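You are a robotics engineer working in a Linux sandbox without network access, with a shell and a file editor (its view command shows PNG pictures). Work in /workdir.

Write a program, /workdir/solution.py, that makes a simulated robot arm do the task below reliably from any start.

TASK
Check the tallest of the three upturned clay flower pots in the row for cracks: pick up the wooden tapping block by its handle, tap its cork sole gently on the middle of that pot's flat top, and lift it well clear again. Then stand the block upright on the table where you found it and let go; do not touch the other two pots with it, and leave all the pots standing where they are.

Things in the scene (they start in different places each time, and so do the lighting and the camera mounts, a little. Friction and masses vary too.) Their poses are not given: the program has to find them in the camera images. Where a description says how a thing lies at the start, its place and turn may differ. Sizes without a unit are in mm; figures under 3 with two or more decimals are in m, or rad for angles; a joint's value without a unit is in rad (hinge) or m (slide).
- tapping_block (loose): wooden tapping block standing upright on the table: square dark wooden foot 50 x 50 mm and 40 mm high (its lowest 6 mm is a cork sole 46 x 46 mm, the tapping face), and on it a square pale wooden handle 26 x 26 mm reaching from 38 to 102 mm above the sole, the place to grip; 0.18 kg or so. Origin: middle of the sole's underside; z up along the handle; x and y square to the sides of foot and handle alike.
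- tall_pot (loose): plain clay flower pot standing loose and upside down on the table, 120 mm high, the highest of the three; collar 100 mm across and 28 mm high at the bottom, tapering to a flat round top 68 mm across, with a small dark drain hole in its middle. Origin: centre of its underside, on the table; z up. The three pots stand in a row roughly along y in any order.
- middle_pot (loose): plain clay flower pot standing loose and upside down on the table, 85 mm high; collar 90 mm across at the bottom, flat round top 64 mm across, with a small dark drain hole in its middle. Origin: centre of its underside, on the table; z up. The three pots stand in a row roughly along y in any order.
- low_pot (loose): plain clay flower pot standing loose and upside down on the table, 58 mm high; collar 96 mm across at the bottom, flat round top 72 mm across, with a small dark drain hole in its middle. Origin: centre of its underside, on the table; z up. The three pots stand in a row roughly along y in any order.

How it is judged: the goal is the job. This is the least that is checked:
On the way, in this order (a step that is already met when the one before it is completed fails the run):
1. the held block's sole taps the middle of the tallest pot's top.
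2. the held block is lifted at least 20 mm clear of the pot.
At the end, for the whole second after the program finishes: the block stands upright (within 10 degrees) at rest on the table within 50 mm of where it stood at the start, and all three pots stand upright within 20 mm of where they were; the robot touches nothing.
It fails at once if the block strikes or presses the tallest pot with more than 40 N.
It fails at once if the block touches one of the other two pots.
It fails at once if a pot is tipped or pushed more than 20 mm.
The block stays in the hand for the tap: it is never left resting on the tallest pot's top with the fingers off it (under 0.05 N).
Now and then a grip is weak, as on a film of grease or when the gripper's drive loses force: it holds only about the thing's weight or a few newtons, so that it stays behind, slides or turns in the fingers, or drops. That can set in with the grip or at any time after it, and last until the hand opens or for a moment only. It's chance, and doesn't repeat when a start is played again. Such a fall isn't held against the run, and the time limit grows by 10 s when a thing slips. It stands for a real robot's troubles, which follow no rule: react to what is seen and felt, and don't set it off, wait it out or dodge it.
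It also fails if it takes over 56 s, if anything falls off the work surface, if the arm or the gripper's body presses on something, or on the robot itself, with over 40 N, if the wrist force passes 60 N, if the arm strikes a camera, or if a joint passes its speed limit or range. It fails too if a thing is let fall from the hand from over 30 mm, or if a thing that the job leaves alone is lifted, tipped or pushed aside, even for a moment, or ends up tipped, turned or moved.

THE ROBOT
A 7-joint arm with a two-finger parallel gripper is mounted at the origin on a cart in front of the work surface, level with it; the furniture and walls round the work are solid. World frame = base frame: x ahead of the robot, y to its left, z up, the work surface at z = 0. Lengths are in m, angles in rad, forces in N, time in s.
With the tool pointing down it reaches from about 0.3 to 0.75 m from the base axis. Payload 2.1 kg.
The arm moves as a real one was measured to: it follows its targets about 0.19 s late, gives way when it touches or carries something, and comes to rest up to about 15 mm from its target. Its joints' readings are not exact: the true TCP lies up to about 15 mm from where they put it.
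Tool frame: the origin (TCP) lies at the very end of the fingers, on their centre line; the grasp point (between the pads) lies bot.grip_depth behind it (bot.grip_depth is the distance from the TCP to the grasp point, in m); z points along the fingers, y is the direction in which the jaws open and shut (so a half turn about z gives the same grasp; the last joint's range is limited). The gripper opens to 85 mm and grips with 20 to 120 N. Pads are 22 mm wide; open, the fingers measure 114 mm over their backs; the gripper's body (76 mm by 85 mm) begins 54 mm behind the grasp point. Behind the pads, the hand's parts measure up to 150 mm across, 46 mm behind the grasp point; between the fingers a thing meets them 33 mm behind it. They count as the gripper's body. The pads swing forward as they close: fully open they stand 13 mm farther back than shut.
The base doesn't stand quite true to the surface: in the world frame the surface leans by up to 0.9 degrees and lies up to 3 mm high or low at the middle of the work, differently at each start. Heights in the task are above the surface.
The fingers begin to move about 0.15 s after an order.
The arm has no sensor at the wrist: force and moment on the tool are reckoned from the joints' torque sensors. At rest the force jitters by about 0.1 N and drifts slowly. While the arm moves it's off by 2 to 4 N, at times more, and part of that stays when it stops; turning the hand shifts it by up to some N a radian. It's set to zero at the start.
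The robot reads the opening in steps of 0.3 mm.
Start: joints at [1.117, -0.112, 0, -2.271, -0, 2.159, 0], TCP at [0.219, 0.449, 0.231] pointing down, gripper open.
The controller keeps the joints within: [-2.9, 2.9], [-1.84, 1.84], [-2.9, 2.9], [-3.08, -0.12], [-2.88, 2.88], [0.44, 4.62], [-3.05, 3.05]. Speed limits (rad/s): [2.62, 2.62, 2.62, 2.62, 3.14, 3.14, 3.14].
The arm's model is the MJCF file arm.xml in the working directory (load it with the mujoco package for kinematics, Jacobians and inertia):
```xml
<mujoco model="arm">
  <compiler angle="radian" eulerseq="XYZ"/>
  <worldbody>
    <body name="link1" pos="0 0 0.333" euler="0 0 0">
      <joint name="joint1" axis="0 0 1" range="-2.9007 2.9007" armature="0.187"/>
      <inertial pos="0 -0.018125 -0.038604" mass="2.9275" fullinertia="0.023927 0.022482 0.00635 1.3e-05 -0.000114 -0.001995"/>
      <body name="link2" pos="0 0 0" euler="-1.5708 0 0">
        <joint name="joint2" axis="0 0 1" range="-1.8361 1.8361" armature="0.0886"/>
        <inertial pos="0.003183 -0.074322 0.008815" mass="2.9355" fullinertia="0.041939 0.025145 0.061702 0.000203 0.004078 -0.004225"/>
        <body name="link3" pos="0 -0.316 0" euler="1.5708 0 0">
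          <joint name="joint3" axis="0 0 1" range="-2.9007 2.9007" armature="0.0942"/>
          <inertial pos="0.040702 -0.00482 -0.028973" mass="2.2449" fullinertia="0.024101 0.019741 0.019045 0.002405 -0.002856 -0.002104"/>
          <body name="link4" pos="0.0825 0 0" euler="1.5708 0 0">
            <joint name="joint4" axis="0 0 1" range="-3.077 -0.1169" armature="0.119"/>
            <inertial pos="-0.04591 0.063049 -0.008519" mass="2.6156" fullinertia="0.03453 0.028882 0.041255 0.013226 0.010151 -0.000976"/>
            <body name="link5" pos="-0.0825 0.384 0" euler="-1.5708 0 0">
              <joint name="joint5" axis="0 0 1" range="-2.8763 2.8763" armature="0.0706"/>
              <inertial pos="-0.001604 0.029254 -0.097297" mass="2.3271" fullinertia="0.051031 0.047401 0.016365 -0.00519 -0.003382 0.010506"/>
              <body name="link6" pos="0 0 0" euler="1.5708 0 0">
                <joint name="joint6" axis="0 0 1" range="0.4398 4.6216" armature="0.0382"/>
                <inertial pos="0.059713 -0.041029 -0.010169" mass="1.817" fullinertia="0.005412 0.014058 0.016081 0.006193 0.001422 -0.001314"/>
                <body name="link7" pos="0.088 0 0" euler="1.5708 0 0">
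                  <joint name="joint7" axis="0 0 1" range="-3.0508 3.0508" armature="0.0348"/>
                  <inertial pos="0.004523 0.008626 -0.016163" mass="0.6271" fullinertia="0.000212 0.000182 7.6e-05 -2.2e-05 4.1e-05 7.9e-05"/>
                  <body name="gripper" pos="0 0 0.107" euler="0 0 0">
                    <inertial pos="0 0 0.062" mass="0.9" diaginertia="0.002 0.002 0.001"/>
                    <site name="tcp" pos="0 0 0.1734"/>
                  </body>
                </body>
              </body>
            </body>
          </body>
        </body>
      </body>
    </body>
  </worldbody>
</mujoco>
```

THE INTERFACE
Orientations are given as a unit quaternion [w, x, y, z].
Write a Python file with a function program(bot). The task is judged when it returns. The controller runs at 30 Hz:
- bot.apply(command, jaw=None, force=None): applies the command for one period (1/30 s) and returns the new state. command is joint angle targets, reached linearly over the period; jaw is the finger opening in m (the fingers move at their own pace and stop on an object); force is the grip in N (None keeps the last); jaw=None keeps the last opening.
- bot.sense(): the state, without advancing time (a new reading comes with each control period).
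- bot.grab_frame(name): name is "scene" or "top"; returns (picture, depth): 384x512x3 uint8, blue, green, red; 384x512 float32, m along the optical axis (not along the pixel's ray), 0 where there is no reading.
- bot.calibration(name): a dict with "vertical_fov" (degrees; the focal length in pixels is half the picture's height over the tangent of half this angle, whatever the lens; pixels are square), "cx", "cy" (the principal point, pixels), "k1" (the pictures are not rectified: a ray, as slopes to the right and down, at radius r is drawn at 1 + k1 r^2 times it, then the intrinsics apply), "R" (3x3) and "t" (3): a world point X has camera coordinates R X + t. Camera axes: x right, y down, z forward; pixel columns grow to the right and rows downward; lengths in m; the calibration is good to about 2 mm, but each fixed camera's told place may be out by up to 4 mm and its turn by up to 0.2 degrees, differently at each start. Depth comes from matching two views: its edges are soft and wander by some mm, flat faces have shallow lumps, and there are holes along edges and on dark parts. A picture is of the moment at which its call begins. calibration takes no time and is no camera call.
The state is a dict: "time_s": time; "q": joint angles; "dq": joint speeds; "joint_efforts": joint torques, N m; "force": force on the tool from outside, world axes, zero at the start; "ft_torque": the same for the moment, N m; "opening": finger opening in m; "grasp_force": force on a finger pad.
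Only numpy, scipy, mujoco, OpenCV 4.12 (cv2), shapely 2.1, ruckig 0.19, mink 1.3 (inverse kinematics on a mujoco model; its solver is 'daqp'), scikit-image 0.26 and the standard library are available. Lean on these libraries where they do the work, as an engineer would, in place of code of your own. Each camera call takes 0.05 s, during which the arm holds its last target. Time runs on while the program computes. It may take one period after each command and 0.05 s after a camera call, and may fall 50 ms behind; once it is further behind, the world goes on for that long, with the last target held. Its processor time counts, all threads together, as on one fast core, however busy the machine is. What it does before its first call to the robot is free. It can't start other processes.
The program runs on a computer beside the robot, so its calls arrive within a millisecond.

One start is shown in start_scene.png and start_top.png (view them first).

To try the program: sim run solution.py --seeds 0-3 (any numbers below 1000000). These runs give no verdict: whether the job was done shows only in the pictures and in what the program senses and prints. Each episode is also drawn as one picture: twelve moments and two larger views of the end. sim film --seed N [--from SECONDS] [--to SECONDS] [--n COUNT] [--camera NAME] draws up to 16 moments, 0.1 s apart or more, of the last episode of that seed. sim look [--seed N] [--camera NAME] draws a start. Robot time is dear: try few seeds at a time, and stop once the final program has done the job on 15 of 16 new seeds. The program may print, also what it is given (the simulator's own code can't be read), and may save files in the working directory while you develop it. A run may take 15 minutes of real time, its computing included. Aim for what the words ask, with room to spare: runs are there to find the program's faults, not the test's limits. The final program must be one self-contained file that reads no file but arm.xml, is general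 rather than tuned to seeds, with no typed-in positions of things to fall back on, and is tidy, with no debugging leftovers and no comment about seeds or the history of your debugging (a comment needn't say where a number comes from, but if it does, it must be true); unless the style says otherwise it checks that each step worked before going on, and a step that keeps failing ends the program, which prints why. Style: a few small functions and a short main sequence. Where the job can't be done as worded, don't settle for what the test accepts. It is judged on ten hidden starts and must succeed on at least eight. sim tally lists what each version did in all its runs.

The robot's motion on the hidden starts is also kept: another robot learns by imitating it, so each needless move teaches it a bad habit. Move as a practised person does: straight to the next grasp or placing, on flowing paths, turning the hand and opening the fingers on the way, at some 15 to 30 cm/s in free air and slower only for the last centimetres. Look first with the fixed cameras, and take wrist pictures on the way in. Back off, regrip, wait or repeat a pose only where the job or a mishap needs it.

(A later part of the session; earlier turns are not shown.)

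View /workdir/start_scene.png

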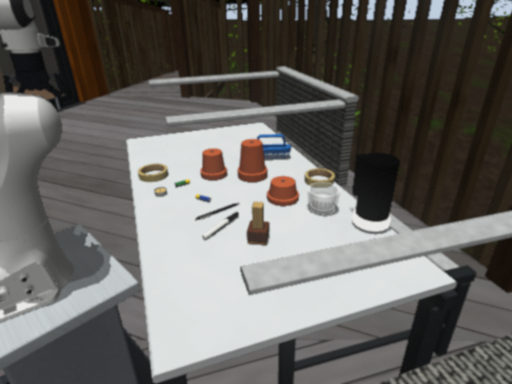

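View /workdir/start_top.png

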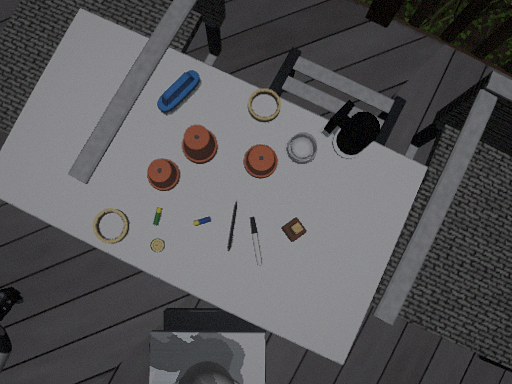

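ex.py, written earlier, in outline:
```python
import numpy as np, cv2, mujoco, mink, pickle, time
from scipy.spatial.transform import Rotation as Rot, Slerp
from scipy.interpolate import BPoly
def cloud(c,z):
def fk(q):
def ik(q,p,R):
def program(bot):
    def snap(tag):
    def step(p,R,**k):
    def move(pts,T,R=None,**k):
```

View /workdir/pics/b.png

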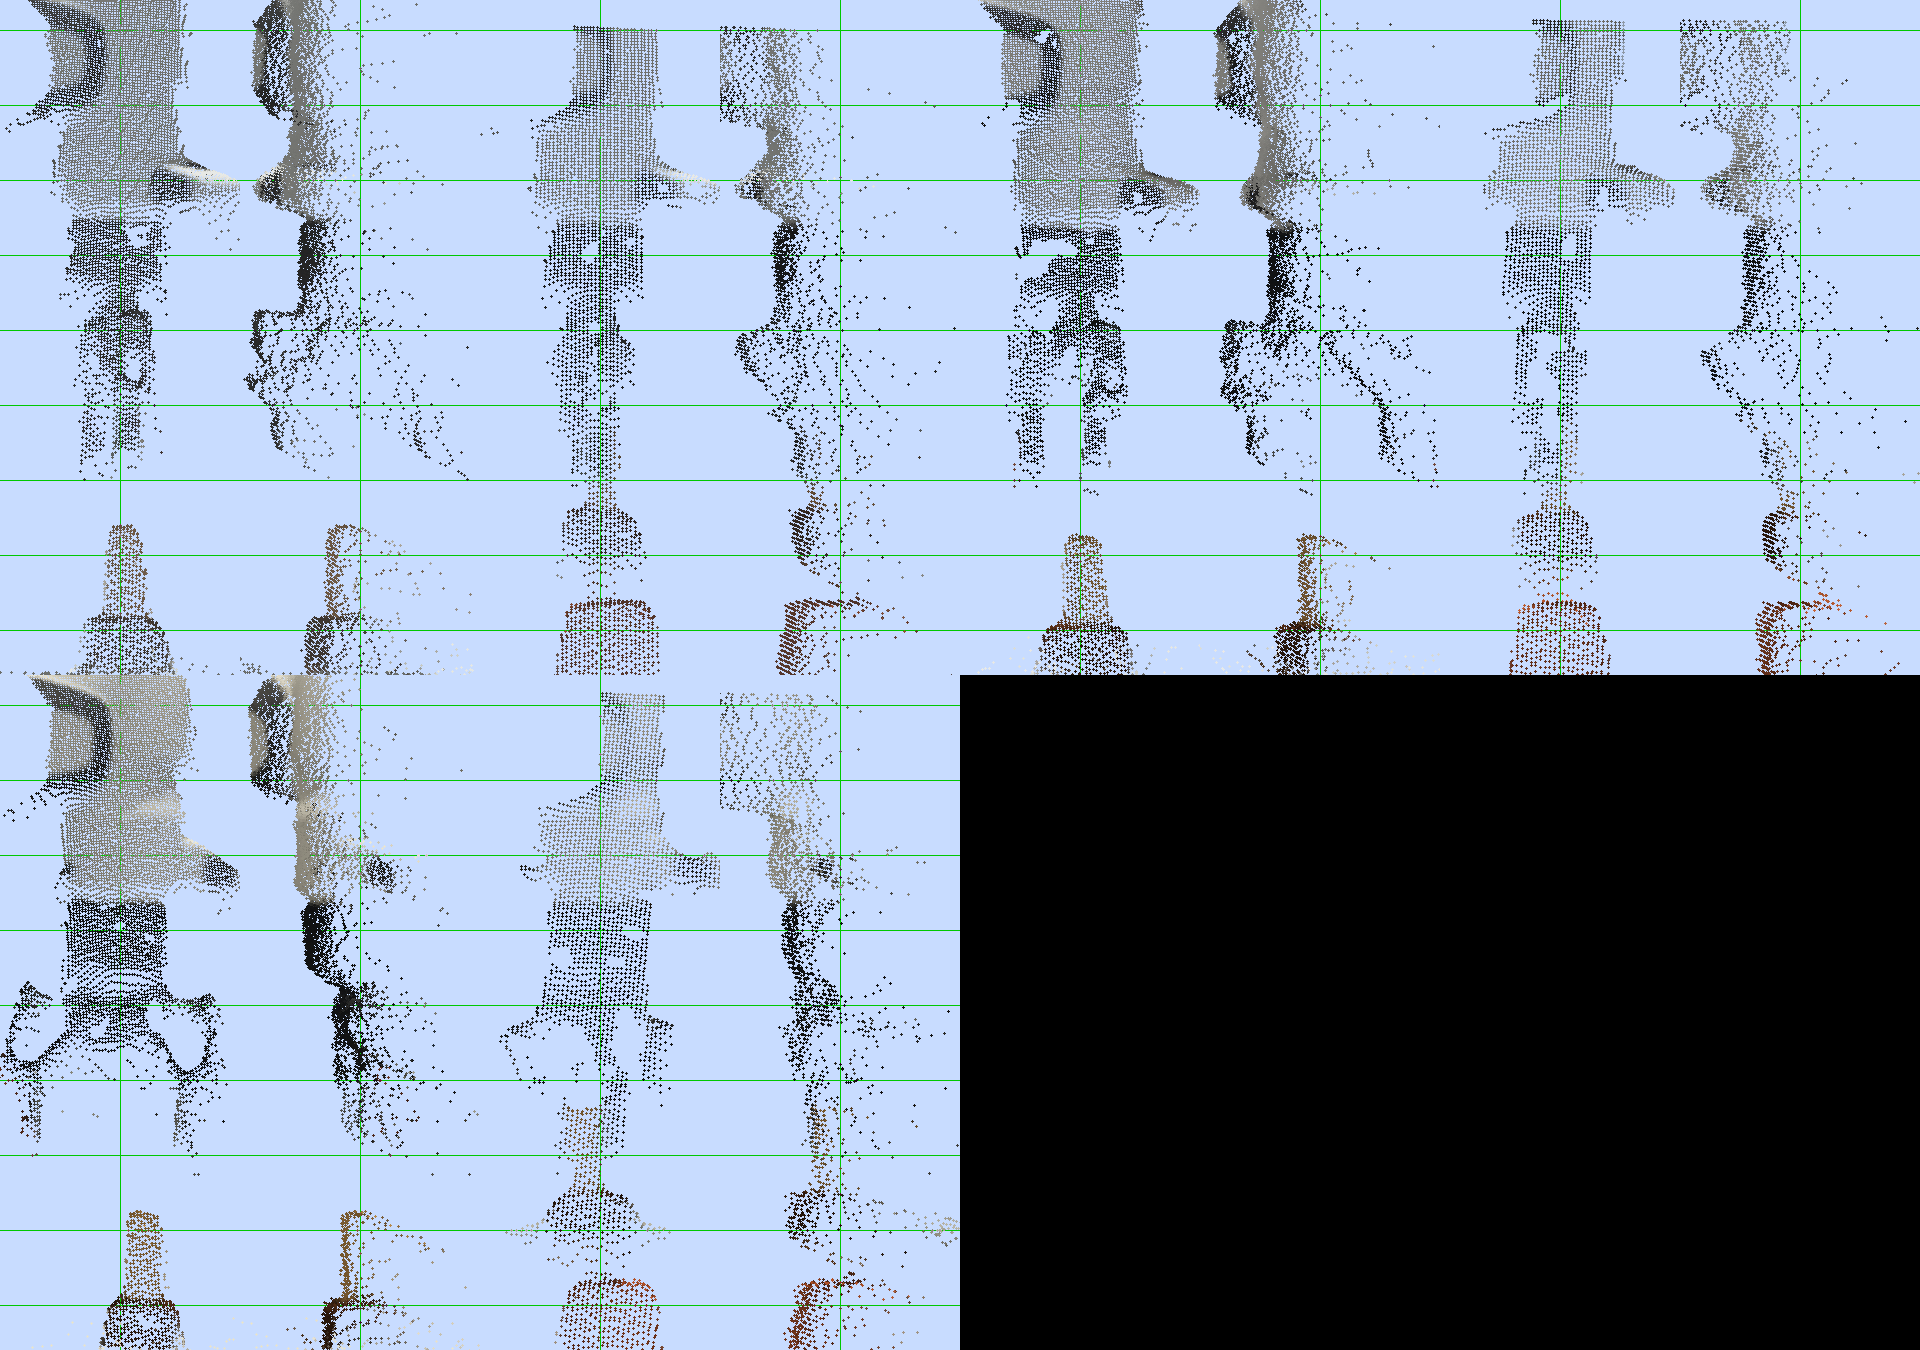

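```bash
cd /workdir; cat > solution.py <<'E'
"""Tap the tallest of three upturned flower pots with a wooden block, then put the block back.

The top camera finds the pots and the block. The scene camera, which still sees under the arm,
corrects the hand's position before the grasp and follows the block while it is held.
Poses are 4x4 matrices in the world frame; lengths are in m.
"""
from collections import deque

import cv2
import mink
import mujoco
import numpy as np
import ruckig
from scipy.interpolate import make_interp_spline, BSpline
from scipy.optimize import least_squares
from scipy.spatial.transform import Rotation

DT = 1 / 30
UP = np.array([0.0, 0.0, 1.0])

POT_HEIGHTS = (0.120, 0.085, 0.058)
POT_RADIUS = 0.050
# Boxes as (centre, half size): the block's foot and handle, and the hand in the tool frame.
BLOCK = (((0, 0, 0.020), (0.025, 0.025, 0.020)), ((0, 0, 0.070), (0.013, 0.013, 0.032)))
HAND = (((0, 0, -0.025), (0.012, 0.046, 0.025)), ((0, 0, -0.080), (0.020, 0.075, 0.030)),
        ((0, 0, -0.125), (0.040, 0.043, 0.052)), ((0, 0, -0.270), (0.080, 0.080, 0.090)))
COUPLING_RADIUS = 0.0375    # the gripper's round base ...
COUPLING_SPAN = (-0.165, -0.135)  # ... and its extent along the tool's z


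class Failure(Exception):
    """The job cannot go on."""


class Slip(Exception):
    """The block is not, or no longer, properly in the hand."""


# ---------------------------------------------------------------- geometry

def pose(position=(0, 0, 0), rotvec=(0, 0, 0)):
    T = np.eye(4)
    T[:3, :3], T[:3, 3] = Rotation.from_rotvec(rotvec).as_matrix(), position
    return T


def shifted(T, offset):
    return pose(offset) @ T


def local(T, points):
    return (points - T[:3, 3]) @ T[:3, :3]


def tilt(T):
    return np.arccos(np.clip(T[2, 2], -1, 1))


def box_distance(boxes, points):
    """Signed distance of points from a union of boxes."""
    gaps = np.array([np.abs(points - centre) - half for centre, half in boxes])
    return (np.linalg.norm(np.maximum(gaps, 0), axis=2) + np.minimum(gaps.max(2), 0)).min(0)


def tall_pot_distance(points):
    """Signed distance from the tall pot's tapering part; the origin is the middle of its top."""
    radius = 0.034 - 0.125 * points[:, 2]
    return np.maximum(np.hypot(points[:, 0], points[:, 1]) - radius, points[:, 2])


def fit(distance, points, guess, freedom):
    """Move the pose `guess` until the points lie on a shape; return it and the share that do.

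    `freedom` is how far the pose may be out along and about its own axes (0 keeps it fixed).
    """
    points = points[::len(points) // 400 + 1]
    free = np.flatnonzero(freedom)

    def moved(x):
        step = np.zeros(6)
        step[free] = x * np.take(freedom, free)
        return guess @ pose(step[:3], step[3:])

    def residuals(x):
        return np.r_[distance(local(moved(x), points)) / 0.002, x]

    best = least_squares(residuals, np.zeros(len(free)), loss="cauchy", f_scale=1.5,
                         ftol=1e-3, max_nfev=20)
    return moved(best.x), np.mean(np.abs(best.fun[:len(points)]) < 2.5)


def fit_block(points, guess, freedom):
    return fit(lambda p: box_distance(BLOCK, p), points, guess, freedom)


# ---------------------------------------------------------------- seeing

class Camera:
    def __init__(self, bot, name):
        self.bot, self.name = bot, name
        cal = bot.calibration(name)
        focal = 192 / np.tan(np.radians(cal["vertical_fov"]) / 2)
        rows, cols = np.mgrid[:384, :512].astype(np.float32)
        x, y = (cols - cal["cx"]) / focal, (rows - cal["cy"]) / focal
        stretch = 1.0
        for _ in range(4):
            stretch = 1 + cal["k1"] * (x * x + y * y) / stretch ** 2
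        self.rays = np.float32(np.dstack([x / stretch, y / stretch, np.ones_like(x)]) @ cal["R"])
        self.origin = -cal["R"].T @ cal["t"]

    def look(self):
        """World points within the arm's reach, and their colours as hue, saturation, value."""
        picture, depth = self.bot.grab_frame(self.name)
        points = self.rays * depth[..., None] + np.float32(self.origin)
        x, y, z = points.transpose(2, 0, 1)
        keep = (depth > 0) & (x > 0.15) & (x * x + y * y < 0.85 ** 2) & (z > -0.03) & (z < 0.5)
        return points[keep], cv2.cvtColor(picture, cv2.COLOR_BGR2HSV)[keep]


def brown(hsv):
    """Clay and wood, lit or shaded."""
    return ((hsv[:, 0] < 27) | (hsv[:, 0] > 172)) & (hsv[:, 1] > 40) & (hsv[:, 2] > 12)
E
cat > t1.py <<'E'
from solution import *
from ex import fk
import pickle,glob,time
from scipy.spatial import cKDTree
np.set_printoptions(precision=1,suppress=True,linewidth=200)
class B:
    def __init__(s,c):s.c=c
    def calibration(s,n):return s.c[n]
    def grab_frame(s,n):return s.f
for f in sorted(glob.glob('logs/ex*')):
    L=pickle.load(open(f,'rb'));b=B(L['cal']);C={n:Camera(b,n) for n in('top','scene')};print(f)
    home=pose(L['b'],UP*L['yaw'])
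    for tag,n,s,fr in L['f']:
        if n=='top' and tag!='start':continue
        b.f=fr;t0=time.process_time();P,H=C[n].look();p,R=fk(s['q']);T=np.eye(4);T[:3,:3]=R;T[:3,3]=p
        if tag=='start':
            Q=P-L['pot'];m=brown(H)&(tall_pot_distance(Q)<.015)&(Q[:,2]>-.08)
            F,g=fit(tall_pot_distance,P[m],pose(L['pot']),[.01]*3+[0]*3);print(n,'pot',(F[:3,3]-L['pot'])*1e3,g,m.sum())
        if tag in('hover','down','grip','lift','over','touch'):
            Q=local(T,P);m=(np.hypot(Q[:,0],Q[:,1])<.065)&(Q[:,2]>-.165)&(Q[:,2]<-.135)
            F,g=fit(lambda p:np.hypot(p[:,0],p[:,1])-.0375,P[m],T,[.015,.015,0,0,0,0]);print('  ',tag,'hand',local(T,F[:3,3])*1e3,round(g,2),m.sum())
        G=home if tag in('start','hover','down','end') else T@pose([0,0,.062],[np.pi,0,0])
        m=brown(H)&(box_distance(BLOCK,local(G,P))<.02)
        if tag in('over','touch'):m&=P[:,2]>L['pot'][2]+.004
        for fr_ in([.015,.015,.015,0,0,0],[.015,.015,.015,0,.1,0],[.015]*3+[.2]*3):
            t0=time.process_time();F,g=fit_block(P[m],G,fr_);E=np.linalg.inv(G)@F
            print('  ',n,tag,'block',E[:3,3]*1e3,np.degrees(Rotation.from_matrix(E[:3,:3]).as_rotvec()),round(g,2),m.sum(),'%.0fms'%((time.process_time()-t0)*1e3))
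    S=L['s'][:120];qc=np.array([s[1] for s in S]);q=np.array([s[0]['q'] for s in S])
    for d in(0,1,2,3):
      o=[]
      for a in(.14,.16,.18,.2,.23,.26,.3):
        y=qc[0].copy();e=[]
        for i in range(len(S)):y+=a*(qc[max(0,i-d)]-y);e.append(np.linalg.norm(fk(y)[0]-S[i][3]))
        o.append(np.mean(e)*1e3)
      print(d,np.array(o))
E
OMP_NUM_THREADS=1 python3 t1.py
```

```text
logs/ex4261.pkl
top pot [ 8.9 -1.1  0.1] 0.8739946380697051 746
   top start block [-0.6 -3.7  0.3] [0. 0. 0.] 0.9 327 8ms
   top start block [-3.8 -3.4 -0.3] [-0.   4.5  0. ] 0.91 327 8ms
   top start block [-4.1 -4.4 -0.3] [-1.6  4.8 -1.8] 0.91 327 15ms
scene pot [-0.  -4.2 -0.6] 0.9399477806788512 766
   scene start block [-3.7 -7.  -0.1] [0. 0. 0.] 0.98 567 10ms
   scene start block [-4.3 -7.  -0.2] [ 0.   0.6 -0. ] 0.97 567 9ms
   scene start block [-4.3 -6.9 -0.1] [-0.2  0.3  4.6] 0.97 567 10ms
   hover hand [-3.6  1.7 -0. ] 0.98 421
   scene hover block [-2.5 -7.2  0.2] [0. 0. 0.] 0.98 651 11ms
   scene hover block [-2.1 -7.2  0.3] [ 0.  -0.5  0. ] 0.98 651 11ms
   scene hover block [-3.  -6.1  0.4] [ 1.  -0.3  4.8] 0.98 651 13ms
   down hand [-5.6  2.   0. ] 0.95 413
   scene down block [-2.4 -6.2  1.6] [0. 0. 0.] 0.97 433 13ms
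   scene down block [-2.3 -6.2  1.7] [ 0.  -0.3 -0. ] 0.97 433 10ms
   scene down block [-2.5 -5.6  1.8] [ 1.5 -0.2  1.2] 0.97 433 13ms
   grip hand [-5.1  2.2 -0. ] 0.99 411
   scene grip block [3.2 1.1 4.6] [ 0. -0.  0.] 0.97 459 6ms
   scene grip block [3.1 1.1 4.6] [0.  0.2 0. ] 0.97 459 7ms
   scene grip block [3.7 3.1 5.6] [ 4.7 -1.1 -1.1] 0.98 459 7ms
   lift hand [-3.7  1.9  0. ] 0.96 452
   scene lift block [1.7 2.  2.9] [ 0. -0. -0.] 0.87 478 7ms
   scene lift block [1.6 2.  2.9] [ 0.   0.1 -0. ] 0.87 478 6ms
   scene lift block [1.1 5.2 4.7] [ 6.8 -1.5 -9.8] 0.95 478 6ms
   over hand [-4.9  4.2  0. ] 0.93 302
   scene over block [ 1.2 -1.7  0.7] [-0.  0. -0.] 0.88 329 4ms
   scene over block [-0.1 -1.7  0.3] [ 0.   2.3 -0. ] 0.88 329 5ms
   scene over block [1.7 0.7 2.1] [ 4.8  0.1 -4.3] 0.9 329 8ms
   touch hand [-6.5  4.3  0. ] 0.94 324
   scene touch block [ 1.6 -0.9  1.1] [-0.  0. -0.] 0.95 325 4ms
   scene touch block [ 2.7 -0.9  1.5] [-0.  -2.4  0. ] 0.95 325 4ms
   scene touch block [3.4 1.7 3. ] [ 6.5 -3.3 -3.8] 0.96 325 4ms
   scene end block [-2.6  0.7 -0.5] [0. 0. 0.] 0.98 612 5ms
   scene end block [-1.8  0.7 -0.4] [-0.  -0.9  0. ] 0.98 612 4ms
   scene end block [-1.7  1.7 -0.2] [ 1.5 -1.  -0.2] 0.98 612 6ms
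0 [12.5 12.2 14.  16.4 19.6 22.3 25.2]
1 [14.4 11.4 10.6 11.7 14.3 16.7 19.5]
2 [18.4 14.1 11.5 10.  10.  11.7 14. ]
3 [23.4 18.6 15.1 12.6 10.3  9.3  9.7]
logs/ex4766.pkl
top pot [ 4.   4.5 -0.3] 0.9312977099236641 785
   top start block [ 2.2 -1.7 -3.7] [ 0.  0. -0.] 0.92 328 7ms
   top start block [ 1.2 -1.7 -3.9] [0. 1. 0.] 0.91 328 5ms
   top start block [ 1.1 -1.5 -3.9] [ 0.3  0.9 -2.4] 0.91 328 7ms
scene pot [-0.7  9.4 -1.5] 0.9438943894389439 606
   scene start block [-3.2  3.1 -3.7] [ 0.  0. -0.] 0.97 650 7ms
   scene start block [-2.7  3.1 -3.6] [ 0.  -0.6 -0. ] 0.97 650 6ms
   scene start block [-2.3  3.3 -3.5] [ 0.4 -0.8 -3.4] 0.97 650 10ms
   hover hand [-7.1 -8.2 -0. ] 0.97 354
   scene hover block [-4.1  3.  -5.7] [ 0.  0. -0.] 0.97 694 10ms
   scene hover block [-3.7  3.  -5.6] [ 0.  -0.4  0. ] 0.97 694 6ms
   scene hover block [-3.7  3.2 -5.4] [ 0.4 -0.5 -0.3] 0.97 694 11ms
   down hand [-7.2 -6.9  0. ] 0.94 376
   scene down block [-3.8  3.3 -4.9] [ 0.  0. -0.] 0.88 513 6ms
   scene down block [-4.2  3.3 -5. ] [0.  0.5 0. ] 0.88 513 7ms
   scene down block [-3.3  5.8 -3.7] [ 7.2 -0.  -7.2] 0.9 513 11ms
   grip hand [-7.9 -6.8 -0. ] 0.94 294
   scene grip block [ 1.5 10.4 -1.9] [-0. -0. -0.] 0.88 524 5ms
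   scene grip block [ 3.8 10.3 -1.1] [-0.  -4.7 -0. ] 0.89 524 4ms
   scene grip block [ 4.4 12.  -0.6] [ 4.  -5.  -5.5] 0.93 524 9ms
   lift hand [-6.4 -7.1 -0. ] 0.95 445
   scene lift block [ 2.7 10.2 -2.5] [-0.  0. -0.] 0.89 540 5ms
   scene lift block [ 4.6 10.2 -2.2] [-0.  -3.5  0. ] 0.89 540 5ms
   scene lift block [ 5.6 12.2 -0.8] [ 4.9 -3.8 -5.7] 0.91 540 9ms
   over hand [-7.1 -4.3 -0. ] 0.89 223
   scene over block [-0.4  5.4 -2.5] [ 0.  0. -0.] 0.86 301 7ms
   scene over block [ 1.3  5.4 -2.1] [-0.  -2.5 -0. ] 0.87 301 6ms
   scene over block [ 1.5  8.5 -1.2] [ 6.6 -2.  -2.8] 0.87 301 7ms
   touch hand [-7.7 -4.3 -0. ] 0.84 229
   scene touch block [ 0.9  5.4 -2.1] [-0.  0.  0.] 0.9 257 4ms
   scene touch block [ 1.7  5.3 -1.9] [-0. -2.  0.] 0.91 257 6ms
   scene touch block [ 1.3  7.5 -1.3] [ 5.  -0.4 -2.5] 0.91 257 12ms
   scene end block [-2.9 12.1 -4.8] [ 0.  0. -0.] 0.97 685 12ms
   scene end block [-2.  12.1 -4.7] [ 0. -1. -0.] 0.97 685 9ms
   scene end block [-1.8 11.9 -4.7] [-0.  -1.  -4.3] 0.97 685 12ms
0 [14.2 13.7 15.7 18.2 21.9 25.  28.3]
1 [16.5 13.  11.9 13.  15.9 18.7 21.8]
2 [21.  16.1 13.  11.3 11.2 13.  15.6]
3 [26.7 21.2 17.2 14.3 11.6 10.4 10.8]
logs/ex4988.pkl
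top pot [4.6 2.  0.2] 0.9405940594059405 907
   top start block [-0.4 -3.5 -3.6] [0. 0. 0.] 0.92 314 9ms
   top start block [ 1.1 -3.5 -3.7] [-0.  -2.5  0. ] 0.91 314 8ms
   top start block [ 1.3 -1.4 -4.5] [ 2.3 -1.8  5.5] 0.92 314 13ms
scene pot [11.7 -0.8 -4.6] 0.9053030303030303 527
   scene start block [ 1.7 -7.4 -8.2] [0. 0. 0.] 0.97 716 8ms
   scene start block [ 1.2 -7.4 -8.3] [0.  0.6 0. ] 0.97 716 8ms
   scene start block [ 1.2 -8.  -8.3] [-0.8  0.7 -3. ] 0.97 716 8ms
   hover hand [ 1.3 -4.6  0. ] 1.0 502
   scene hover block [ 2.6 -8.2 -7. ] [0. 0. 0.] 0.97 712 9ms
   scene hover block [ 2.3 -8.2 -7. ] [-0.   0.3  0. ] 0.97 712 8ms
   scene hover block [ 2.4 -8.  -7.1] [-2.2  0.3 -0.7] 0.95 712 8ms
   down hand [ 1.6 -5.6 -0. ] 0.99 448
   scene down block [ 1.7 -6.7 -7.7] [0. 0. 0.] 0.97 738 7ms
   scene down block [ 1.8 -6.7 -7.6] [-0.  -0.1  0. ] 0.97 738 6ms
   scene down block [ 1.9 -7.2 -7.6] [-1.2 -0.1 -2.5] 0.97 738 10ms
   grip hand [ 1.1 -5.8  0. ] 1.0 358
   scene grip block [ 5.   9.  -2.6] [-0. -0. -0.] 0.98 770 6ms
   scene grip block [ 4.7  9.1 -2.6] [-0.   0.4 -0. ] 0.98 770 7ms
   scene grip block [ 4.2  9.3 -2.7] [ 0.8  0.8 -4.7] 0.98 770 15ms
   lift hand [ 1.3 -3.9  0. ] 0.99 451
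   scene lift block [ 5.  8. -4.] [ 0. -0. -0.] 0.95 813 6ms
   scene lift block [ 5.8  8.  -3.8] [ 0.  -0.9 -0. ] 0.94 813 8ms
   scene lift block [ 5.8  9.2 -3.9] [ 1.2 -0.8 -4.3] 0.95 813 9ms
   over hand [-0.4 -3.6 -0. ] 0.97 242
   scene over block [-3.9  8.  -5.2] [-0.  0.  0.] 0.89 371 6ms
   scene over block [-3.9  8.  -5.2] [-0. -0.  0.] 0.89 371 6ms
   scene over block [-3.7  8.4 -5.2] [ 0.6 -0.1 -2.1] 0.9 371 10ms
   touch hand [-2.8 -2.5  0. ] 0.98 226
   scene touch block [-3.6  6.4 -4.3] [-0. -0. -0.] 0.92 326 5ms
   scene touch block [-3.2  6.3 -4.2] [-0.  -0.5 -0. ] 0.92 326 5ms
   scene touch block [-2.4  5.1 -4.3] [-1.1 -1.  -5.3] 0.93 326 6ms
   scene end block [ 4.4 19.2 -4.9] [0. 0. 0.] 0.98 742 11ms
   scene end block [ 3.6 19.  -5.2] [ 0.   1.2 -0. ] 0.98 742 8ms
   scene end block [ 3.6 17.4 -5.3] [-2.2  1.2 -3.2] 0.98 742 11ms
0 [14.5 14.  16.1 18.7 22.5 25.7 29.1]
1 [16.9 13.3 12.2 13.4 16.3 19.2 22.4]
2 [21.6 16.5 13.3 11.6 11.5 13.4 16.1]
3 [27.5 21.8 17.6 14.7 11.9 10.8 11.1]
```

```bash
cd /workdir; cat > solution.py <<'E'
"""Tap the tallest of three upturned flower pots with a wooden block, then put the block back.

The top camera finds the pots and the block. The scene camera, which can see under the arm,
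measures hand, block and pot against each other, so that errors of the joint readings and of
the camera's place drop out. Poses are 4x4 matrices in the world frame; lengths are in m.
"""
from collections import deque

import cv2
import mink
import mujoco
import numpy as np
import ruckig
from scipy.interpolate import BSpline
from scipy.optimize import least_squares
from scipy.spatial import cKDTree
from scipy.spatial.transform import Rotation

DT = 1 / 30
UP = np.array([0.0, 0.0, 1.0])

POT_HEIGHTS = (0.120, 0.085, 0.058)
POT_RADIUS = 0.050
BLOCK_HEIGHT = 0.102
HANDLE_WIDTH = 0.026
# Boxes as (centre, half size): the block's foot and handle, and the hand in the tool frame.
BLOCK = (((0, 0, 0.020), (0.025, 0.025, 0.020)), ((0, 0, 0.070), (0.013, 0.013, 0.032)))
HAND = (((0, 0, -0.025), (0.012, 0.046, 0.025)), ((0, 0, -0.080), (0.020, 0.075, 0.030)),
        ((0, 0, -0.125), (0.040, 0.043, 0.052)), ((0, 0, -0.270), (0.080, 0.080, 0.090)))
FLANGE_Z = -0.1734       # where the dark gripper meets the pale wrist, in the tool frame
COUPLING_RADIUS = 0.0375  # the gripper's round base

TIP_HEIGHT = 0.062       # fingertips above the sole when gripping
OPEN = 0.062
GRIP_FORCE, MAX_GRIP_FORCE = 60.0, 120.0
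TOUCH_FORCE = 4.5
BUMP_FORCE = 25.0
MAX_SLIDE, MAX_TURN = 0.008, 0.15
HOVER = 0.045            # more than the block can slide without leaving the fingers
TRAVEL_SPEED, NEAR_SPEED, TOUCH_SPEED = 0.28, 0.10, 0.025
TURN_SPEED = 1.0
LOOKOUT = (0.31, 0.12, 0.30)  # with the TCP here the arm leaves the top camera's view free
ATTEMPTS = 5


class Failure(Exception):
    """The job cannot go on."""


class Lost(Exception):
    """The block is not in the hand."""


# ---------------------------------------------------------------- geometry

def pose(position=(0, 0, 0), rotvec=(0, 0, 0)):
    T = np.eye(4)
    T[:3, :3], T[:3, 3] = Rotation.from_rotvec(rotvec).as_matrix(), position
    return T


def shifted(T, offset):
    return pose(offset) @ T


def local(T, points):
    return (points - T[:3, 3]) @ T[:3, :3]


def turn_between(A, B):
    return Rotation.from_matrix(B[:3, :3] @ A[:3, :3].T).as_rotvec()


def flat_distance(points, centre):
    return np.linalg.norm(points[..., :2] - centre[:2], axis=-1)


def upright(block):
    return block[2, 2] > 0.95


def box_distance(boxes, points):
    """Signed distance of points from a union of boxes."""
    gaps = np.array([np.abs(points - centre) - half for centre, half in boxes])
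    return (np.linalg.norm(np.maximum(gaps, 0), axis=2) + np.minimum(gaps.max(2), 0)).min(0)


def block_distance(points):
    return box_distance(BLOCK, points)


def tall_pot_distance(points):
    """Signed distance from the tall pot's tapering part; the origin is the middle of its top."""
    radius = 0.034 - 0.125 * points[:, 2]
    return np.maximum(np.hypot(points[:, 0], points[:, 1]) - radius, points[:, 2])


def coupling_distance(points):
    return np.hypot(points[:, 0], points[:, 1]) - COUPLING_RADIUS


def fit(distance, points, guess, shift, turn=(0, 0, 0)):
    """The pose near `guess` at which the points lie on a shape, or None if they do not.

    `shift` and `turn` say how far the guess may be out along and about its own axes.
    """
    if len(points) < 60:
        return None
    points = points[::len(points) // 400 + 1]
    spread = np.r_[np.broadcast_to(shift, 3), turn]
    free = np.flatnonzero(spread)

    def moved(x):
        step = np.zeros(6)
        step[free] = x * spread[free]
        return guess @ pose(step[:3], step[3:])

    def residuals(x):
        return np.r_[distance(local(moved(x), points)) / 0.002, x]

    x = np.zeros(len(free))
    for loss in ("soft_l1", "cauchy"):
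        x = least_squares(residuals, x, loss=loss, f_scale=1.5, ftol=2e-3, max_nfev=12).x
    on_shape = np.abs(distance(local(moved(x), points))) < 0.005
    return moved(x) if on_shape.mean() > 0.6 else None


def densest(points, radius):
    """The points in the most crowded upright cylinder of this radius."""
    if len(points) == 0:
        return points
    counts = cKDTree(points[:, :2]).query_ball_point(points[:, :2], radius, return_length=True)
    centre = points[counts >= 0.95 * counts.max()].mean(0)
    return points[flat_distance(points, centre) < 1.2 * radius]


# ---------------------------------------------------------------- seeing

class Camera:
    def __init__(self, bot, name):
        self.bot, self.name = bot, name
        cal = bot.calibration(name)
        focal = 192 / np.tan(np.radians(cal["vertical_fov"]) / 2)
        rows, cols = np.mgrid[:384, :512].astype(np.float32)
        x, y = (cols - cal["cx"]) / focal, (rows - cal["cy"]) / focal
        stretch = 1.0
        for _ in range(4):
            stretch = 1 + cal["k1"] * (x * x + y * y) / stretch ** 2
        self.rays = np.float32(np.dstack([x / stretch, y / stretch, np.ones_like(x)]) @ cal["R"])
        self.origin = np.float32(-cal["R"].T @ cal["t"])

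    def look(self):
        """Points within the arm's reach, which of them are clay or wood, and their brightness."""
        picture, depth = self.bot.grab_frame(self.name)
        points = self.rays * depth[..., None] + self.origin
        x, y, z = points.transpose(2, 0, 1)
        keep = (depth > 0) & (x > 0.16) & (x * x + y * y < 0.85 ** 2) & (z > -0.03) & (z < 0.5)
        hue, saturation, value = cv2.cvtColor(picture, cv2.COLOR_BGR2HSV)[keep].T
        return points[keep], ((hue < 27) | (hue > 172)) & (saturation > 40) & (value > 15), value


class Workspace:
    """The table and what stands on it, as the two cameras see it."""

    def __init__(self, bot):
        self.top, self.side = Camera(bot, "top"), Camera(bot, "scene")
        points, brown, _ = self.top.look()
        self.plane = self.find_table(points)
        self.pots = self.find_pots(points[brown])
        block = self.find_block(points[brown])
        if not upright(block):
            raise Failure("the block is not standing upright at the start")
        heights = self.height(points)
        self.obstacles = points[(heights > 0.012) & (heights < 0.21)
                                & (flat_distance(points, block[:3, 3]) > 0.05)][::3]

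        points, brown, _ = self.side.look()
        self.pot_top = self.refine_tall_pot(points[brown])
        self.home = self.refine_block(points[brown], block)

    def height(self, points):
        return points[..., 2] - points[..., :2] @ self.plane[:2] - self.plane[2]

    def standing(self, position, yaw):
        """A pose square to the table."""
        return pose(position, (self.plane[1], -self.plane[0], 0)) @ pose(rotvec=yaw * UP)

    def off_pots(self, points):
        """The points that belong neither to a pot nor to the table."""
        keep = self.height(points) > 0.014
        for top in self.pots:
            keep &= (flat_distance(points, top) > POT_RADIUS + 0.012) | (points[:, 2] > top[2] + 0.01)
        return points[keep]

    @staticmethod
    def find_table(points):
        points = points[np.abs(points[:, 2]) < 0.02][::10]
        terms = np.c_[points[:, :2], np.ones(len(points))]
        return least_squares(lambda plane: terms @ plane - points[:, 2], np.zeros(3),
                             loss="cauchy", f_scale=0.002).x

    def find_pots(self, points):
        """The middles of the pots' tops, tallest first."""
        tops = []
        for height in POT_HEIGHTS:
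            top = densest(points[np.abs(self.height(points) - height) < 0.008], 0.034)
            if len(top) < 150:
                raise Failure(f"no pot {height * 1000:.0f} mm high in sight")
            tops.append(top.mean(0))
            points = points[flat_distance(points, tops[-1]) > POT_RADIUS + 0.005]
        return tops

    def find_block(self, points):
        """The block's pose, standing or lying, from the top camera's brown points."""
        points = densest(self.off_pots(points), 0.065)
        if len(points) < 100:
            raise Failure("the block is not in sight")
        crest = points[points[:, 2] > np.percentile(points[:, 2], 95) - 0.01].mean(0)
        if self.height(crest) > 0.08:
            foot = points[points[:, 2] < crest[2] - 0.045]
            yaw = np.radians(cv2.minAreaRect(np.float32(foot[:, :2]))[2]) if len(foot) else 0.0
            guess, turn = self.standing(crest - BLOCK_HEIGHT * UP, yaw), (0, 0, 0.05)
        else:
            centre = points.mean(0)
            axis = np.r_[np.linalg.svd((points - centre)[:, :2], full_matrices=False)[2][0], 0]
            axis *= np.sign(np.mean(((points - centre) @ axis) ** 3))  # the thin end is the handle
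            sole = centre - 0.04 * axis + (0.025 - self.height(centre)) * UP
            guess = pose(sole, np.arctan2(axis[1], axis[0]) * UP) @ pose(rotvec=(0, np.pi / 2, 0))
            turn = (0.2, 0.1, 0)
        block = fit(block_distance, points, guess, 0.015, turn)
        if block is None:
            raise Failure("cannot make out how the block lies")
        return block

    def refine_tall_pot(self, points):
        around = points - self.pots[0]
        points = points[(tall_pot_distance(around) < 0.02) & (around[:, 2] > -0.08)]
        top = fit(tall_pot_distance, points, pose(self.pots[0]), 0.015)
        return self.pots[0] if top is None else top[:3, 3]

    def fit_block(self, points, guess, turn=(0, 0, 0), reach=0.025):
        points = self.off_pots(points)
        return fit(block_distance, points[block_distance(local(guess, points)) < reach],
                   guess, 0.02, turn)

    def refine_block(self, points, block):
        seen = self.fit_block(points, block)
        return block if seen is None else seen

    def hand_error(self, hand):
        """Where the hand is seen, less where the joint readings put it (`hand`)."""
        points, _, value = self.side.look()
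        inside = local(hand, points)
        along = inside[:, 2] - FLANGE_Z
        near = coupling_distance(inside) < 0.03
        seen = fit(coupling_distance, points[near & (along > 0.012) & (along < 0.038)],
                   hand, (0.015, 0.015, 0))
        if seen is None:
            return np.zeros(3)
        band = value[(coupling_distance(local(seen, points)) < 0.012) & (np.abs(along) < 0.02)]
        pale_share = np.mean(band > np.percentile(band, (10, 90)).mean())
        return seen[:3, 3] - hand[:3, 3] + 0.04 * (pale_share - 0.5) * hand[:3, 2]


# ---------------------------------------------------------------- moving

class Arm:
    """Cartesian moves. `target` is the TCP's commanded pose, `grip` the held block's pose in it."""

    def __init__(self, bot):
        self.bot, self.state = bot, bot.sense()
        self.model = mujoco.MjModel.from_xml_path("arm.xml")
        self.config = mink.Configuration(self.model)
        self.reach = mink.FrameTask("tcp", "site", position_cost=1.0, orientation_cost=0.3)
        self.posture = mink.PostureTask(self.model, cost=np.array([0, 0, 0.02, 0, 0, 0, 0]), gain=0.05)
        self.posture.set_target(np.zeros(7))
        self.limits = [mink.ConfigurationLimit(self.model, min_distance_from_limits=0.08)]
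        self.q = self.state["q"].copy()
        self.target, self.speed, self.grip = self.forward(self.q), 0.0, None
        self.sent, self.expected, self.trim = deque([self.q] * 4, 4), self.q.copy(), np.zeros(7)

    def forward(self, q):
        self.config.update(q)
        return self.config.get_transform_frame_to_world("tcp", "site").as_matrix()

    def inverse(self, goal, q, iterations):
        self.config.update(q)
        self.reach.set_target(mink.SE3.from_matrix(goal))
        for _ in range(iterations):
            step = mink.solve_ik(self.config, [self.reach, self.posture], 1.0, "daqp",
                                 damping=1e-5, limits=self.limits)
            self.config.integrate_inplace(step / max(1, np.abs(step).max() / 0.3), 1.0)
        return self.config.q

    def hand(self):
        return self.forward(self.state["q"])

    def effort(self, goal):
        """Joint travel to a pose; infinite if it is out of reach."""
        q = self.inverse(goal, self.q, 16)
        reached = np.abs(self.forward(q) - goal).max() < 0.005
        return np.linalg.norm(q - self.q) if reached else np.inf

    def step(self, target=None, **jaw):
        """One control period. Slow moves also trim out the error left by friction and load."""
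        if target is not None:
            change = self.inverse(target, self.q, 2) - self.q
            self.q = self.q + change / max(1, np.abs(change).max() / (2.0 * DT))
            self.target = target
        self.state = self.bot.apply(self.q + self.trim, **jaw)
        self.follow()
        if target is not None and self.speed <= 1.2 * NEAR_SPEED:
            self.trim = np.clip(self.trim + 2.5 * DT * (self.expected - self.state["q"]), -0.04, 0.04)
        if np.linalg.norm(self.state["force"]) > BUMP_FORCE:
            self.bot.apply(self.state["q"])
            raise Failure("the hand ran into something")
        if self.grip is not None and self.state["opening"] < HANDLE_WIDTH - 0.008:
            raise Lost("the block slipped out of the fingers")

    def follow(self):
        """Advance `expected`, where the lagging joints should be by now, to the present time."""
        while self.clock < self.state["time_s"] - DT / 2:
            self.clock += DT
            self.sent.append(self.q)
            self.expected += 0.26 * (self.sent[0] - self.expected)

    def move(self, goal, via=(), speed=TRAVEL_SPEED, end_speed=0.0, **jaw):
        """Move to a pose on a smooth curve that rounds the `via` corners, turning on the way."""
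        start, turn = self.target, turn_between(self.target, goal)
        corners = np.array([start[:3, 3], *via, goal[:3, 3]])
        degree = min(2, len(corners) - 1)
        knots = np.r_[[0] * degree, np.linspace(0, 1, len(corners) - degree + 1), [1] * degree]
        path = BSpline(knots, corners, degree)(np.linspace(0, 1, 200))
        arc = np.r_[0, np.cumsum(np.linalg.norm(np.diff(path, axis=0), axis=1))] + 1e-9
        speed = min(speed, arc[-1] * TURN_SPEED / (1.5 * np.linalg.norm(turn) + 1e-9))
        for distance, self.speed in timing(arc[-1], self.speed, speed, min(end_speed, speed)):
            share = np.clip(distance / arc[-1], 0, 1)
            target = pose(rotvec=turn * share ** 2 * (3 - 2 * share)) @ start
            target[:3, 3] = [np.interp(distance, arc, axis) for axis in path.T]
            self.step(target, **jaw)

    def settle(self, seconds):
        self.speed = 0.0
        for _ in range(round(seconds / DT)):
            self.step(self.target)

    def set_jaw(self, opening, force, done):
        """Work the fingers until `done(state)`; False if that does not come about."""
        self.speed = 0.0
        for _ in range(round(1.3 / DT)):
            self.step(jaw=opening, force=force)
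            if done(self.state):
                return True
        return False


def timing(length, start_speed, top_speed, end_speed):
    """(distance, speed) for each period of a jerk-limited move along a path."""
    request, profile = ruckig.InputParameter(1), ruckig.Trajectory(1)
    request.current_position, request.target_position = [0.0], [length]
    request.current_velocity, request.target_velocity = [start_speed], [end_speed]
    request.max_velocity, request.max_acceleration, request.max_jerk = [top_speed], [0.6], [4.0]
    ruckig.Ruckig(1).calculate(request, profile)
    times = np.linspace(0, profile.duration, max(1, round(profile.duration / DT)) + 1)[1:]
    return [(s[0], abs(v[0])) for s, v, _ in map(profile.at_time, times)]


# ---------------------------------------------------------------- the steps of the job

def easiest(arm, space, hands):
    """The index of the hand pose that takes least joint travel and keeps clear of things."""
    costs = []
    for hand in hands:
        clearance = box_distance(HAND, local(hand, space.obstacles)).min()
        crowding = 100 * max(0, 0.025 - clearance)
        costs.append(arm.effort(hand) + crowding if clearance > 0 else np.inf)
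    if np.isinf(min(costs)):
        raise Failure("the hand has no room at the block")
    return int(np.argmin(costs))


def choose_grasp(arm, space, block):
    """(block, hand): the block's pose with y along the jaws, and the hand's pose on its handle.

    A lying block is taken aslant, so that the hand is above the table once it is stood up, too.
    """
    options = []
    for quarter in range(4):
        turned = block @ pose(rotvec=quarter * np.pi / 2 * UP)
        for lean in (0,) if upright(block) else (-1.1, -0.8, 0.8, 1.1):
            hand = turned @ pose(TIP_HEIGHT * UP, (0, lean, 0)) @ pose(rotvec=(np.pi, 0, 0))
            if hand[2, 2] < -0.5:
                options.append((turned, shifted(hand, max(0, 0.018 - space.height(hand[:3, 3])) * UP)))
    return options[easiest(arm, space, [hand for _, hand in options])]


def check_grip(arm, space):
    """Update the block's pose in the hand from a picture; True if it has stayed firmly in place."""
    hand, before = arm.hand(), arm.grip
    points, brown, _ = space.side.look()
    seen = space.fit_block(points[brown], hand @ before, turn=(0, 0.2, 0), reach=0.04)
    turned = seen is not None and np.linalg.norm(turn_between(hand @ before, seen)) > MAX_TURN
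    if not turned:
        seen = space.fit_block(points[brown], hand @ before, reach=0.04)
    if seen is not None:
        arm.grip = np.linalg.inv(hand) @ seen
    slide = (hand @ before - hand @ arm.grip)[2, 3]
    return not turned and slide < MAX_SLIDE and arm.state["grasp_force"] > GRIP_FORCE / 2


def lift_off(arm, space):
    """Raise the block by less than the length of the pads; True if it came along."""
    arm.move(shifted(arm.hand(), 0.030 * UP), speed=NEAR_SPEED, end_speed=0.06)
    return check_grip(arm, space)


def holding(arm, block):
    """The hand's pose that puts the held block at this pose."""
    return block @ np.linalg.inv(arm.grip)


def carry(arm, space, block):
    """Carry the block to just above a pose, bowing towards the base to pass the other pots."""
    goal = shifted(holding(arm, block), HOVER * UP)
    level = space.pot_top[2] + HOVER + 0.03 + TIP_HEIGHT
    rise, fall = (np.r_[T[:2, 3], level] for T in (arm.target, goal))
    middle = (rise + fall) / 2
    inward = -np.r_[middle[:2], 0] / np.linalg.norm(middle[:2])
    for bow in np.arange(0, 0.13, 0.02):
        via = [rise, middle + bow * inward, fall]
        route = np.vstack([np.linspace(via[0], via[1], 15), np.linspace(via[1], via[2], 15)])
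        if min(flat_distance(route, top).min() for top in space.pots[1:]) > POT_RADIUS + 0.04:
            break
    arm.move(goal, via, end_speed=0.07)


def touch_down(arm, block):
    """Lower the held block to a pose until it is felt to touch; False if nothing was felt."""
    goal = holding(arm, block)
    if arm.target[2, 3] - goal[2, 3] > 0.025:
        arm.move(shifted(goal, 0.010 * UP), speed=NEAR_SPEED, end_speed=TOUCH_SPEED)
    arm.speed = TOUCH_SPEED
    forces = deque([arm.state["force"][2]], 30)
    while arm.target[2, 3] > goal[2, 3] - 0.016:
        arm.step(shifted(arm.target, -TOUCH_SPEED * DT * UP))
        forces.append(arm.state["force"][2])
        if forces[-1] - np.median(forces) > TOUCH_FORCE and arm.hand()[2, 3] < goal[2, 3] + 0.012:
            arm.speed = 0.0
            return True
    arm.speed = 0.0
    return False


def let_go(arm):
    """Open the fingers and draw them back off the handle."""
    arm.grip = None
    if not arm.set_jaw(OPEN, GRIP_FORCE, lambda state: state["opening"] > OPEN - 0.012):
        raise Failure("the fingers do not open")
    arm.move(arm.target @ pose(-0.085 * UP), speed=0.18)


def pick(arm, space, block):
    """Grip the block's handle and lift it off; True if the grip is firm, else it is set down."""
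    block, grasp = choose_grasp(arm, space, block)
    hover = grasp @ pose(-0.075 * UP)
    distance = np.linalg.norm(hover[:3, 3] - arm.target[:3, 3])
    via = [hover[:3, 3] - min(0.12, distance / 3) * hover[:3, 2]] if distance > 0.05 else []
    arm.move(hover, via, end_speed=NEAR_SPEED if via else 0.0, jaw=OPEN)
    error = space.hand_error(arm.hand())
    arm.move(shifted(grasp, -error), [grasp[:3, 3] - error - 0.04 * grasp[:3, 2]], speed=NEAR_SPEED)
    arm.settle(0.15)
    gripped = arm.set_jaw(0.0, GRIP_FORCE, lambda state: state["grasp_force"] > 0.8 * GRIP_FORCE)
    if not gripped or abs(arm.state["opening"] - HANDLE_WIDTH) > 0.006:
        raise Lost("the fingers did not close firmly on the handle")
    arm.grip = np.linalg.inv(arm.hand()) @ block
    if not lift_off(arm, space):
        touch_down(arm, block)
        raise Lost("the block slid in the fingers as it was lifted")


def tap(arm, space):
    """Tap the tall pot and lift clear; False if the block must first be gripped afresh."""
    block = arm.target @ arm.grip
    on_pot = space.standing(space.pot_top, np.arctan2(block[1, 0], block[0, 0]))
    carry(arm, space, on_pot)
    if not check_grip(arm, space):
        print("the block slid in the fingers on the way to the pot")
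        return False
    for _ in range(2):
        felt = touch_down(arm, on_pot)
        if not felt:
            check_grip(arm, space)
        lift_off(arm, space)
        if (arm.hand() @ arm.grip)[2, 3] > space.pot_top[2] + 0.008:
            return felt
        arm.step(force=MAX_GRIP_FORCE)
    raise Lost("the block stayed behind on the pot")


def put_back(arm, space):
    """Stand the held block where it was found, and let go."""
    block = arm.target @ arm.grip
    if block[2, 2] > 0.7:
        home = space.standing(space.home[:3, 3], np.arctan2(-block[0, 1], block[1, 1]))
    else:
        homes = [space.standing(space.home[:3, 3], yaw) for yaw in np.arange(12) * np.pi / 6]
        home = homes[easiest(arm, space, [holding(arm, T) for T in homes])]
    carry(arm, space, home)
    check_grip(arm, space)
    if not touch_down(arm, home):
        check_grip(arm, space)
        if (arm.hand() @ arm.grip)[2, 3] > home[2, 3] + 0.01 and not touch_down(arm, home):
            raise Failure("the block does not reach the table")
    let_go(arm)
    return home


def locate_block(arm, space, expected):
    """The loose block's pose: checked where it is expected, else sought with the arm aside."""
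    points, brown, _ = space.side.look()
    seen = space.fit_block(points[brown], expected, turn=(0.1, 0.1, 0.1))
    if seen is not None and upright(seen) and abs(seen[2, 3] - expected[2, 3]) < 0.008:
        return space.refine_block(points[brown], expected)
    aside = pose(LOOKOUT, (np.pi, 0, 0))
    arm.move(aside, [np.r_[arm.target[:2, 3], LOOKOUT[2]]])
    points, brown, _ = space.top.look()
    block = space.find_block(points[brown])
    points, brown, _ = space.side.look()
    return space.refine_block(points[brown], block)


def check_tall_pot(bot):
    space, arm = Workspace(bot), Arm(bot)
    block, tapped = space.home, False
    for _ in range(ATTEMPTS):
        try:
            pick(arm, space, block)
            if not tapped and upright(block):
                tapped = tap(arm, space)
            block = put_back(arm, space)
        except Lost as mishap:
            print(mishap)
            let_go(arm)
        block = locate_block(arm, space, block)
        if tapped and upright(block) and flat_distance(block[:3, 3], space.home[:3, 3]) < 0.03:
            return
    raise Failure(f"not done after {ATTEMPTS} attempts")


def program(bot):
    try:
        check_tall_pot(bot)
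        print("done: the tall pot is tapped and the block is back")
    except Failure as reason:
        print("stopped:", reason)
E
sed -i 's/        self.q = self.state\["q"\].copy()/        self.q, self.clock = self.state["q"].copy(), self.state["time_s"]/' solution.py
cat > t2.py <<'E'
from solution import *
import solution as S
import pickle,glob,time
np.set_printoptions(precision=1,suppress=True,linewidth=200)
class B:
    def __init__(s,d):s.d=d
    def calibration(s,n):return s.d[n+'_cal']
    def grab_frame(s,n):return s.d[n][0]
    def sense(s):return s.d['s']
for f in sorted(glob.glob('data/*')):
    d=pickle.load(open(f,'rb'));b=B(d);t=time.process_time();W=Workspace(b);t1=time.process_time();A=Arm(b);bl,g=choose_grasp(A,W,W.home);t2=time.process_time()
    P,br,_=W.top.look();tb=W.find_block(P[br])
    c=d['top_cal'];p=c['R']@(tb[:3,3]+.04*UP)+c['t'];u,v=np.int32(p[:2]/p[2]*484.8+[c['cx'],c['cy']])
    gg=cv2.GaussianBlur(np.float32(d['top'][0][0].max(2)),(0,0),1)[v-18:v+18,u-18:u+18];gy,gx=np.gradient(gg);w=-gy-1j*gx;yaw=np.angle((w**4/(abs(w)**2+1e-6)).sum())/4
    print('pot',W.pots[0]*1e3,(W.pot_top-W.pots[0])*1e3,'blk',tb[:3,3]*1e3,(W.home-tb)[:3,3]*1e3,'yaw %.1f %.1f'%(np.degrees(np.arctan2(bl[1,0],bl[0,0])),np.degrees(yaw)),'clear %.3f'%box_distance(HAND,local(g,W.obstacles)).min(),len(W.obstacles),'t %.2f %.2f'%(t1-t,t2-t1),A.inverse(g,A.q,16))
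for f in sorted(glob.glob('logs/ex*')):
    L=pickle.load(open(f,'rb'));d={n+'_cal':L['cal'][n] for n in L['cal']};d['top']=[L['f'][0][3]];d['scene']=[L['f'][1][3]];d['s']=L['f'][0][2];b=B(d);W=Workspace(b);A=Arm(b)
    for tag,n,s,fr in L['f']:
        if n=='scene' and tag!='start':
            d['scene']=[fr];A.state=s;t=time.process_time();e=W.hand_error(A.hand());t1=time.process_time()
            o=''
            if tag=='grip':A.grip=np.linalg.inv(A.hand())@W.home@pose(rotvec=UP*(L['yaw']-np.arctan2(W.home[1,0],W.home[0,0])))
            if tag in('grip','lift','over','touch'):o=check_grip(A,W),A.grip[:3,3]*1e3
            print(tag,e*1e3,o,'%.3f %.3f'%(t1-t,time.process_time()-t1))
E
OMP_NUM_THREADS=1 python3 t2.py
```

```text
Traceback (most recent call last):
  File "/workdir/t2.py", line 11, in <module>
    d=pickle.load(open(f,'rb'));b=B(d);t=time.process_time();W=Workspace(b);t1=time.process_time();A=Arm(b);bl,g=choose_grasp(A,W,W.home);t2=time.process_time()
                                                               ~~~~~~~~~^^^
  File "/workdir/solution.py", line 170, in __init__
    block = self.find_block(points[brown])
  File "/workdir/solution.py", line 221, in find_block
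    yaw = np.radians(cv2.minAreaRect(np.float32(foot[:, :2]))[2]) if len(foot) else 0.0
                     ~~~~~~~~~~~~~~~^^^^^^^^^^^^^^^^^^^^^^^^^
cv2.error: OpenCV(4.12.0) /io/opencv/modules/imgproc/src/convhull.cpp:143: error: (-215:Assertion failed) total >= 0 && (depth == CV_32F || depth == CV_32S) in function 'convexHull'
```

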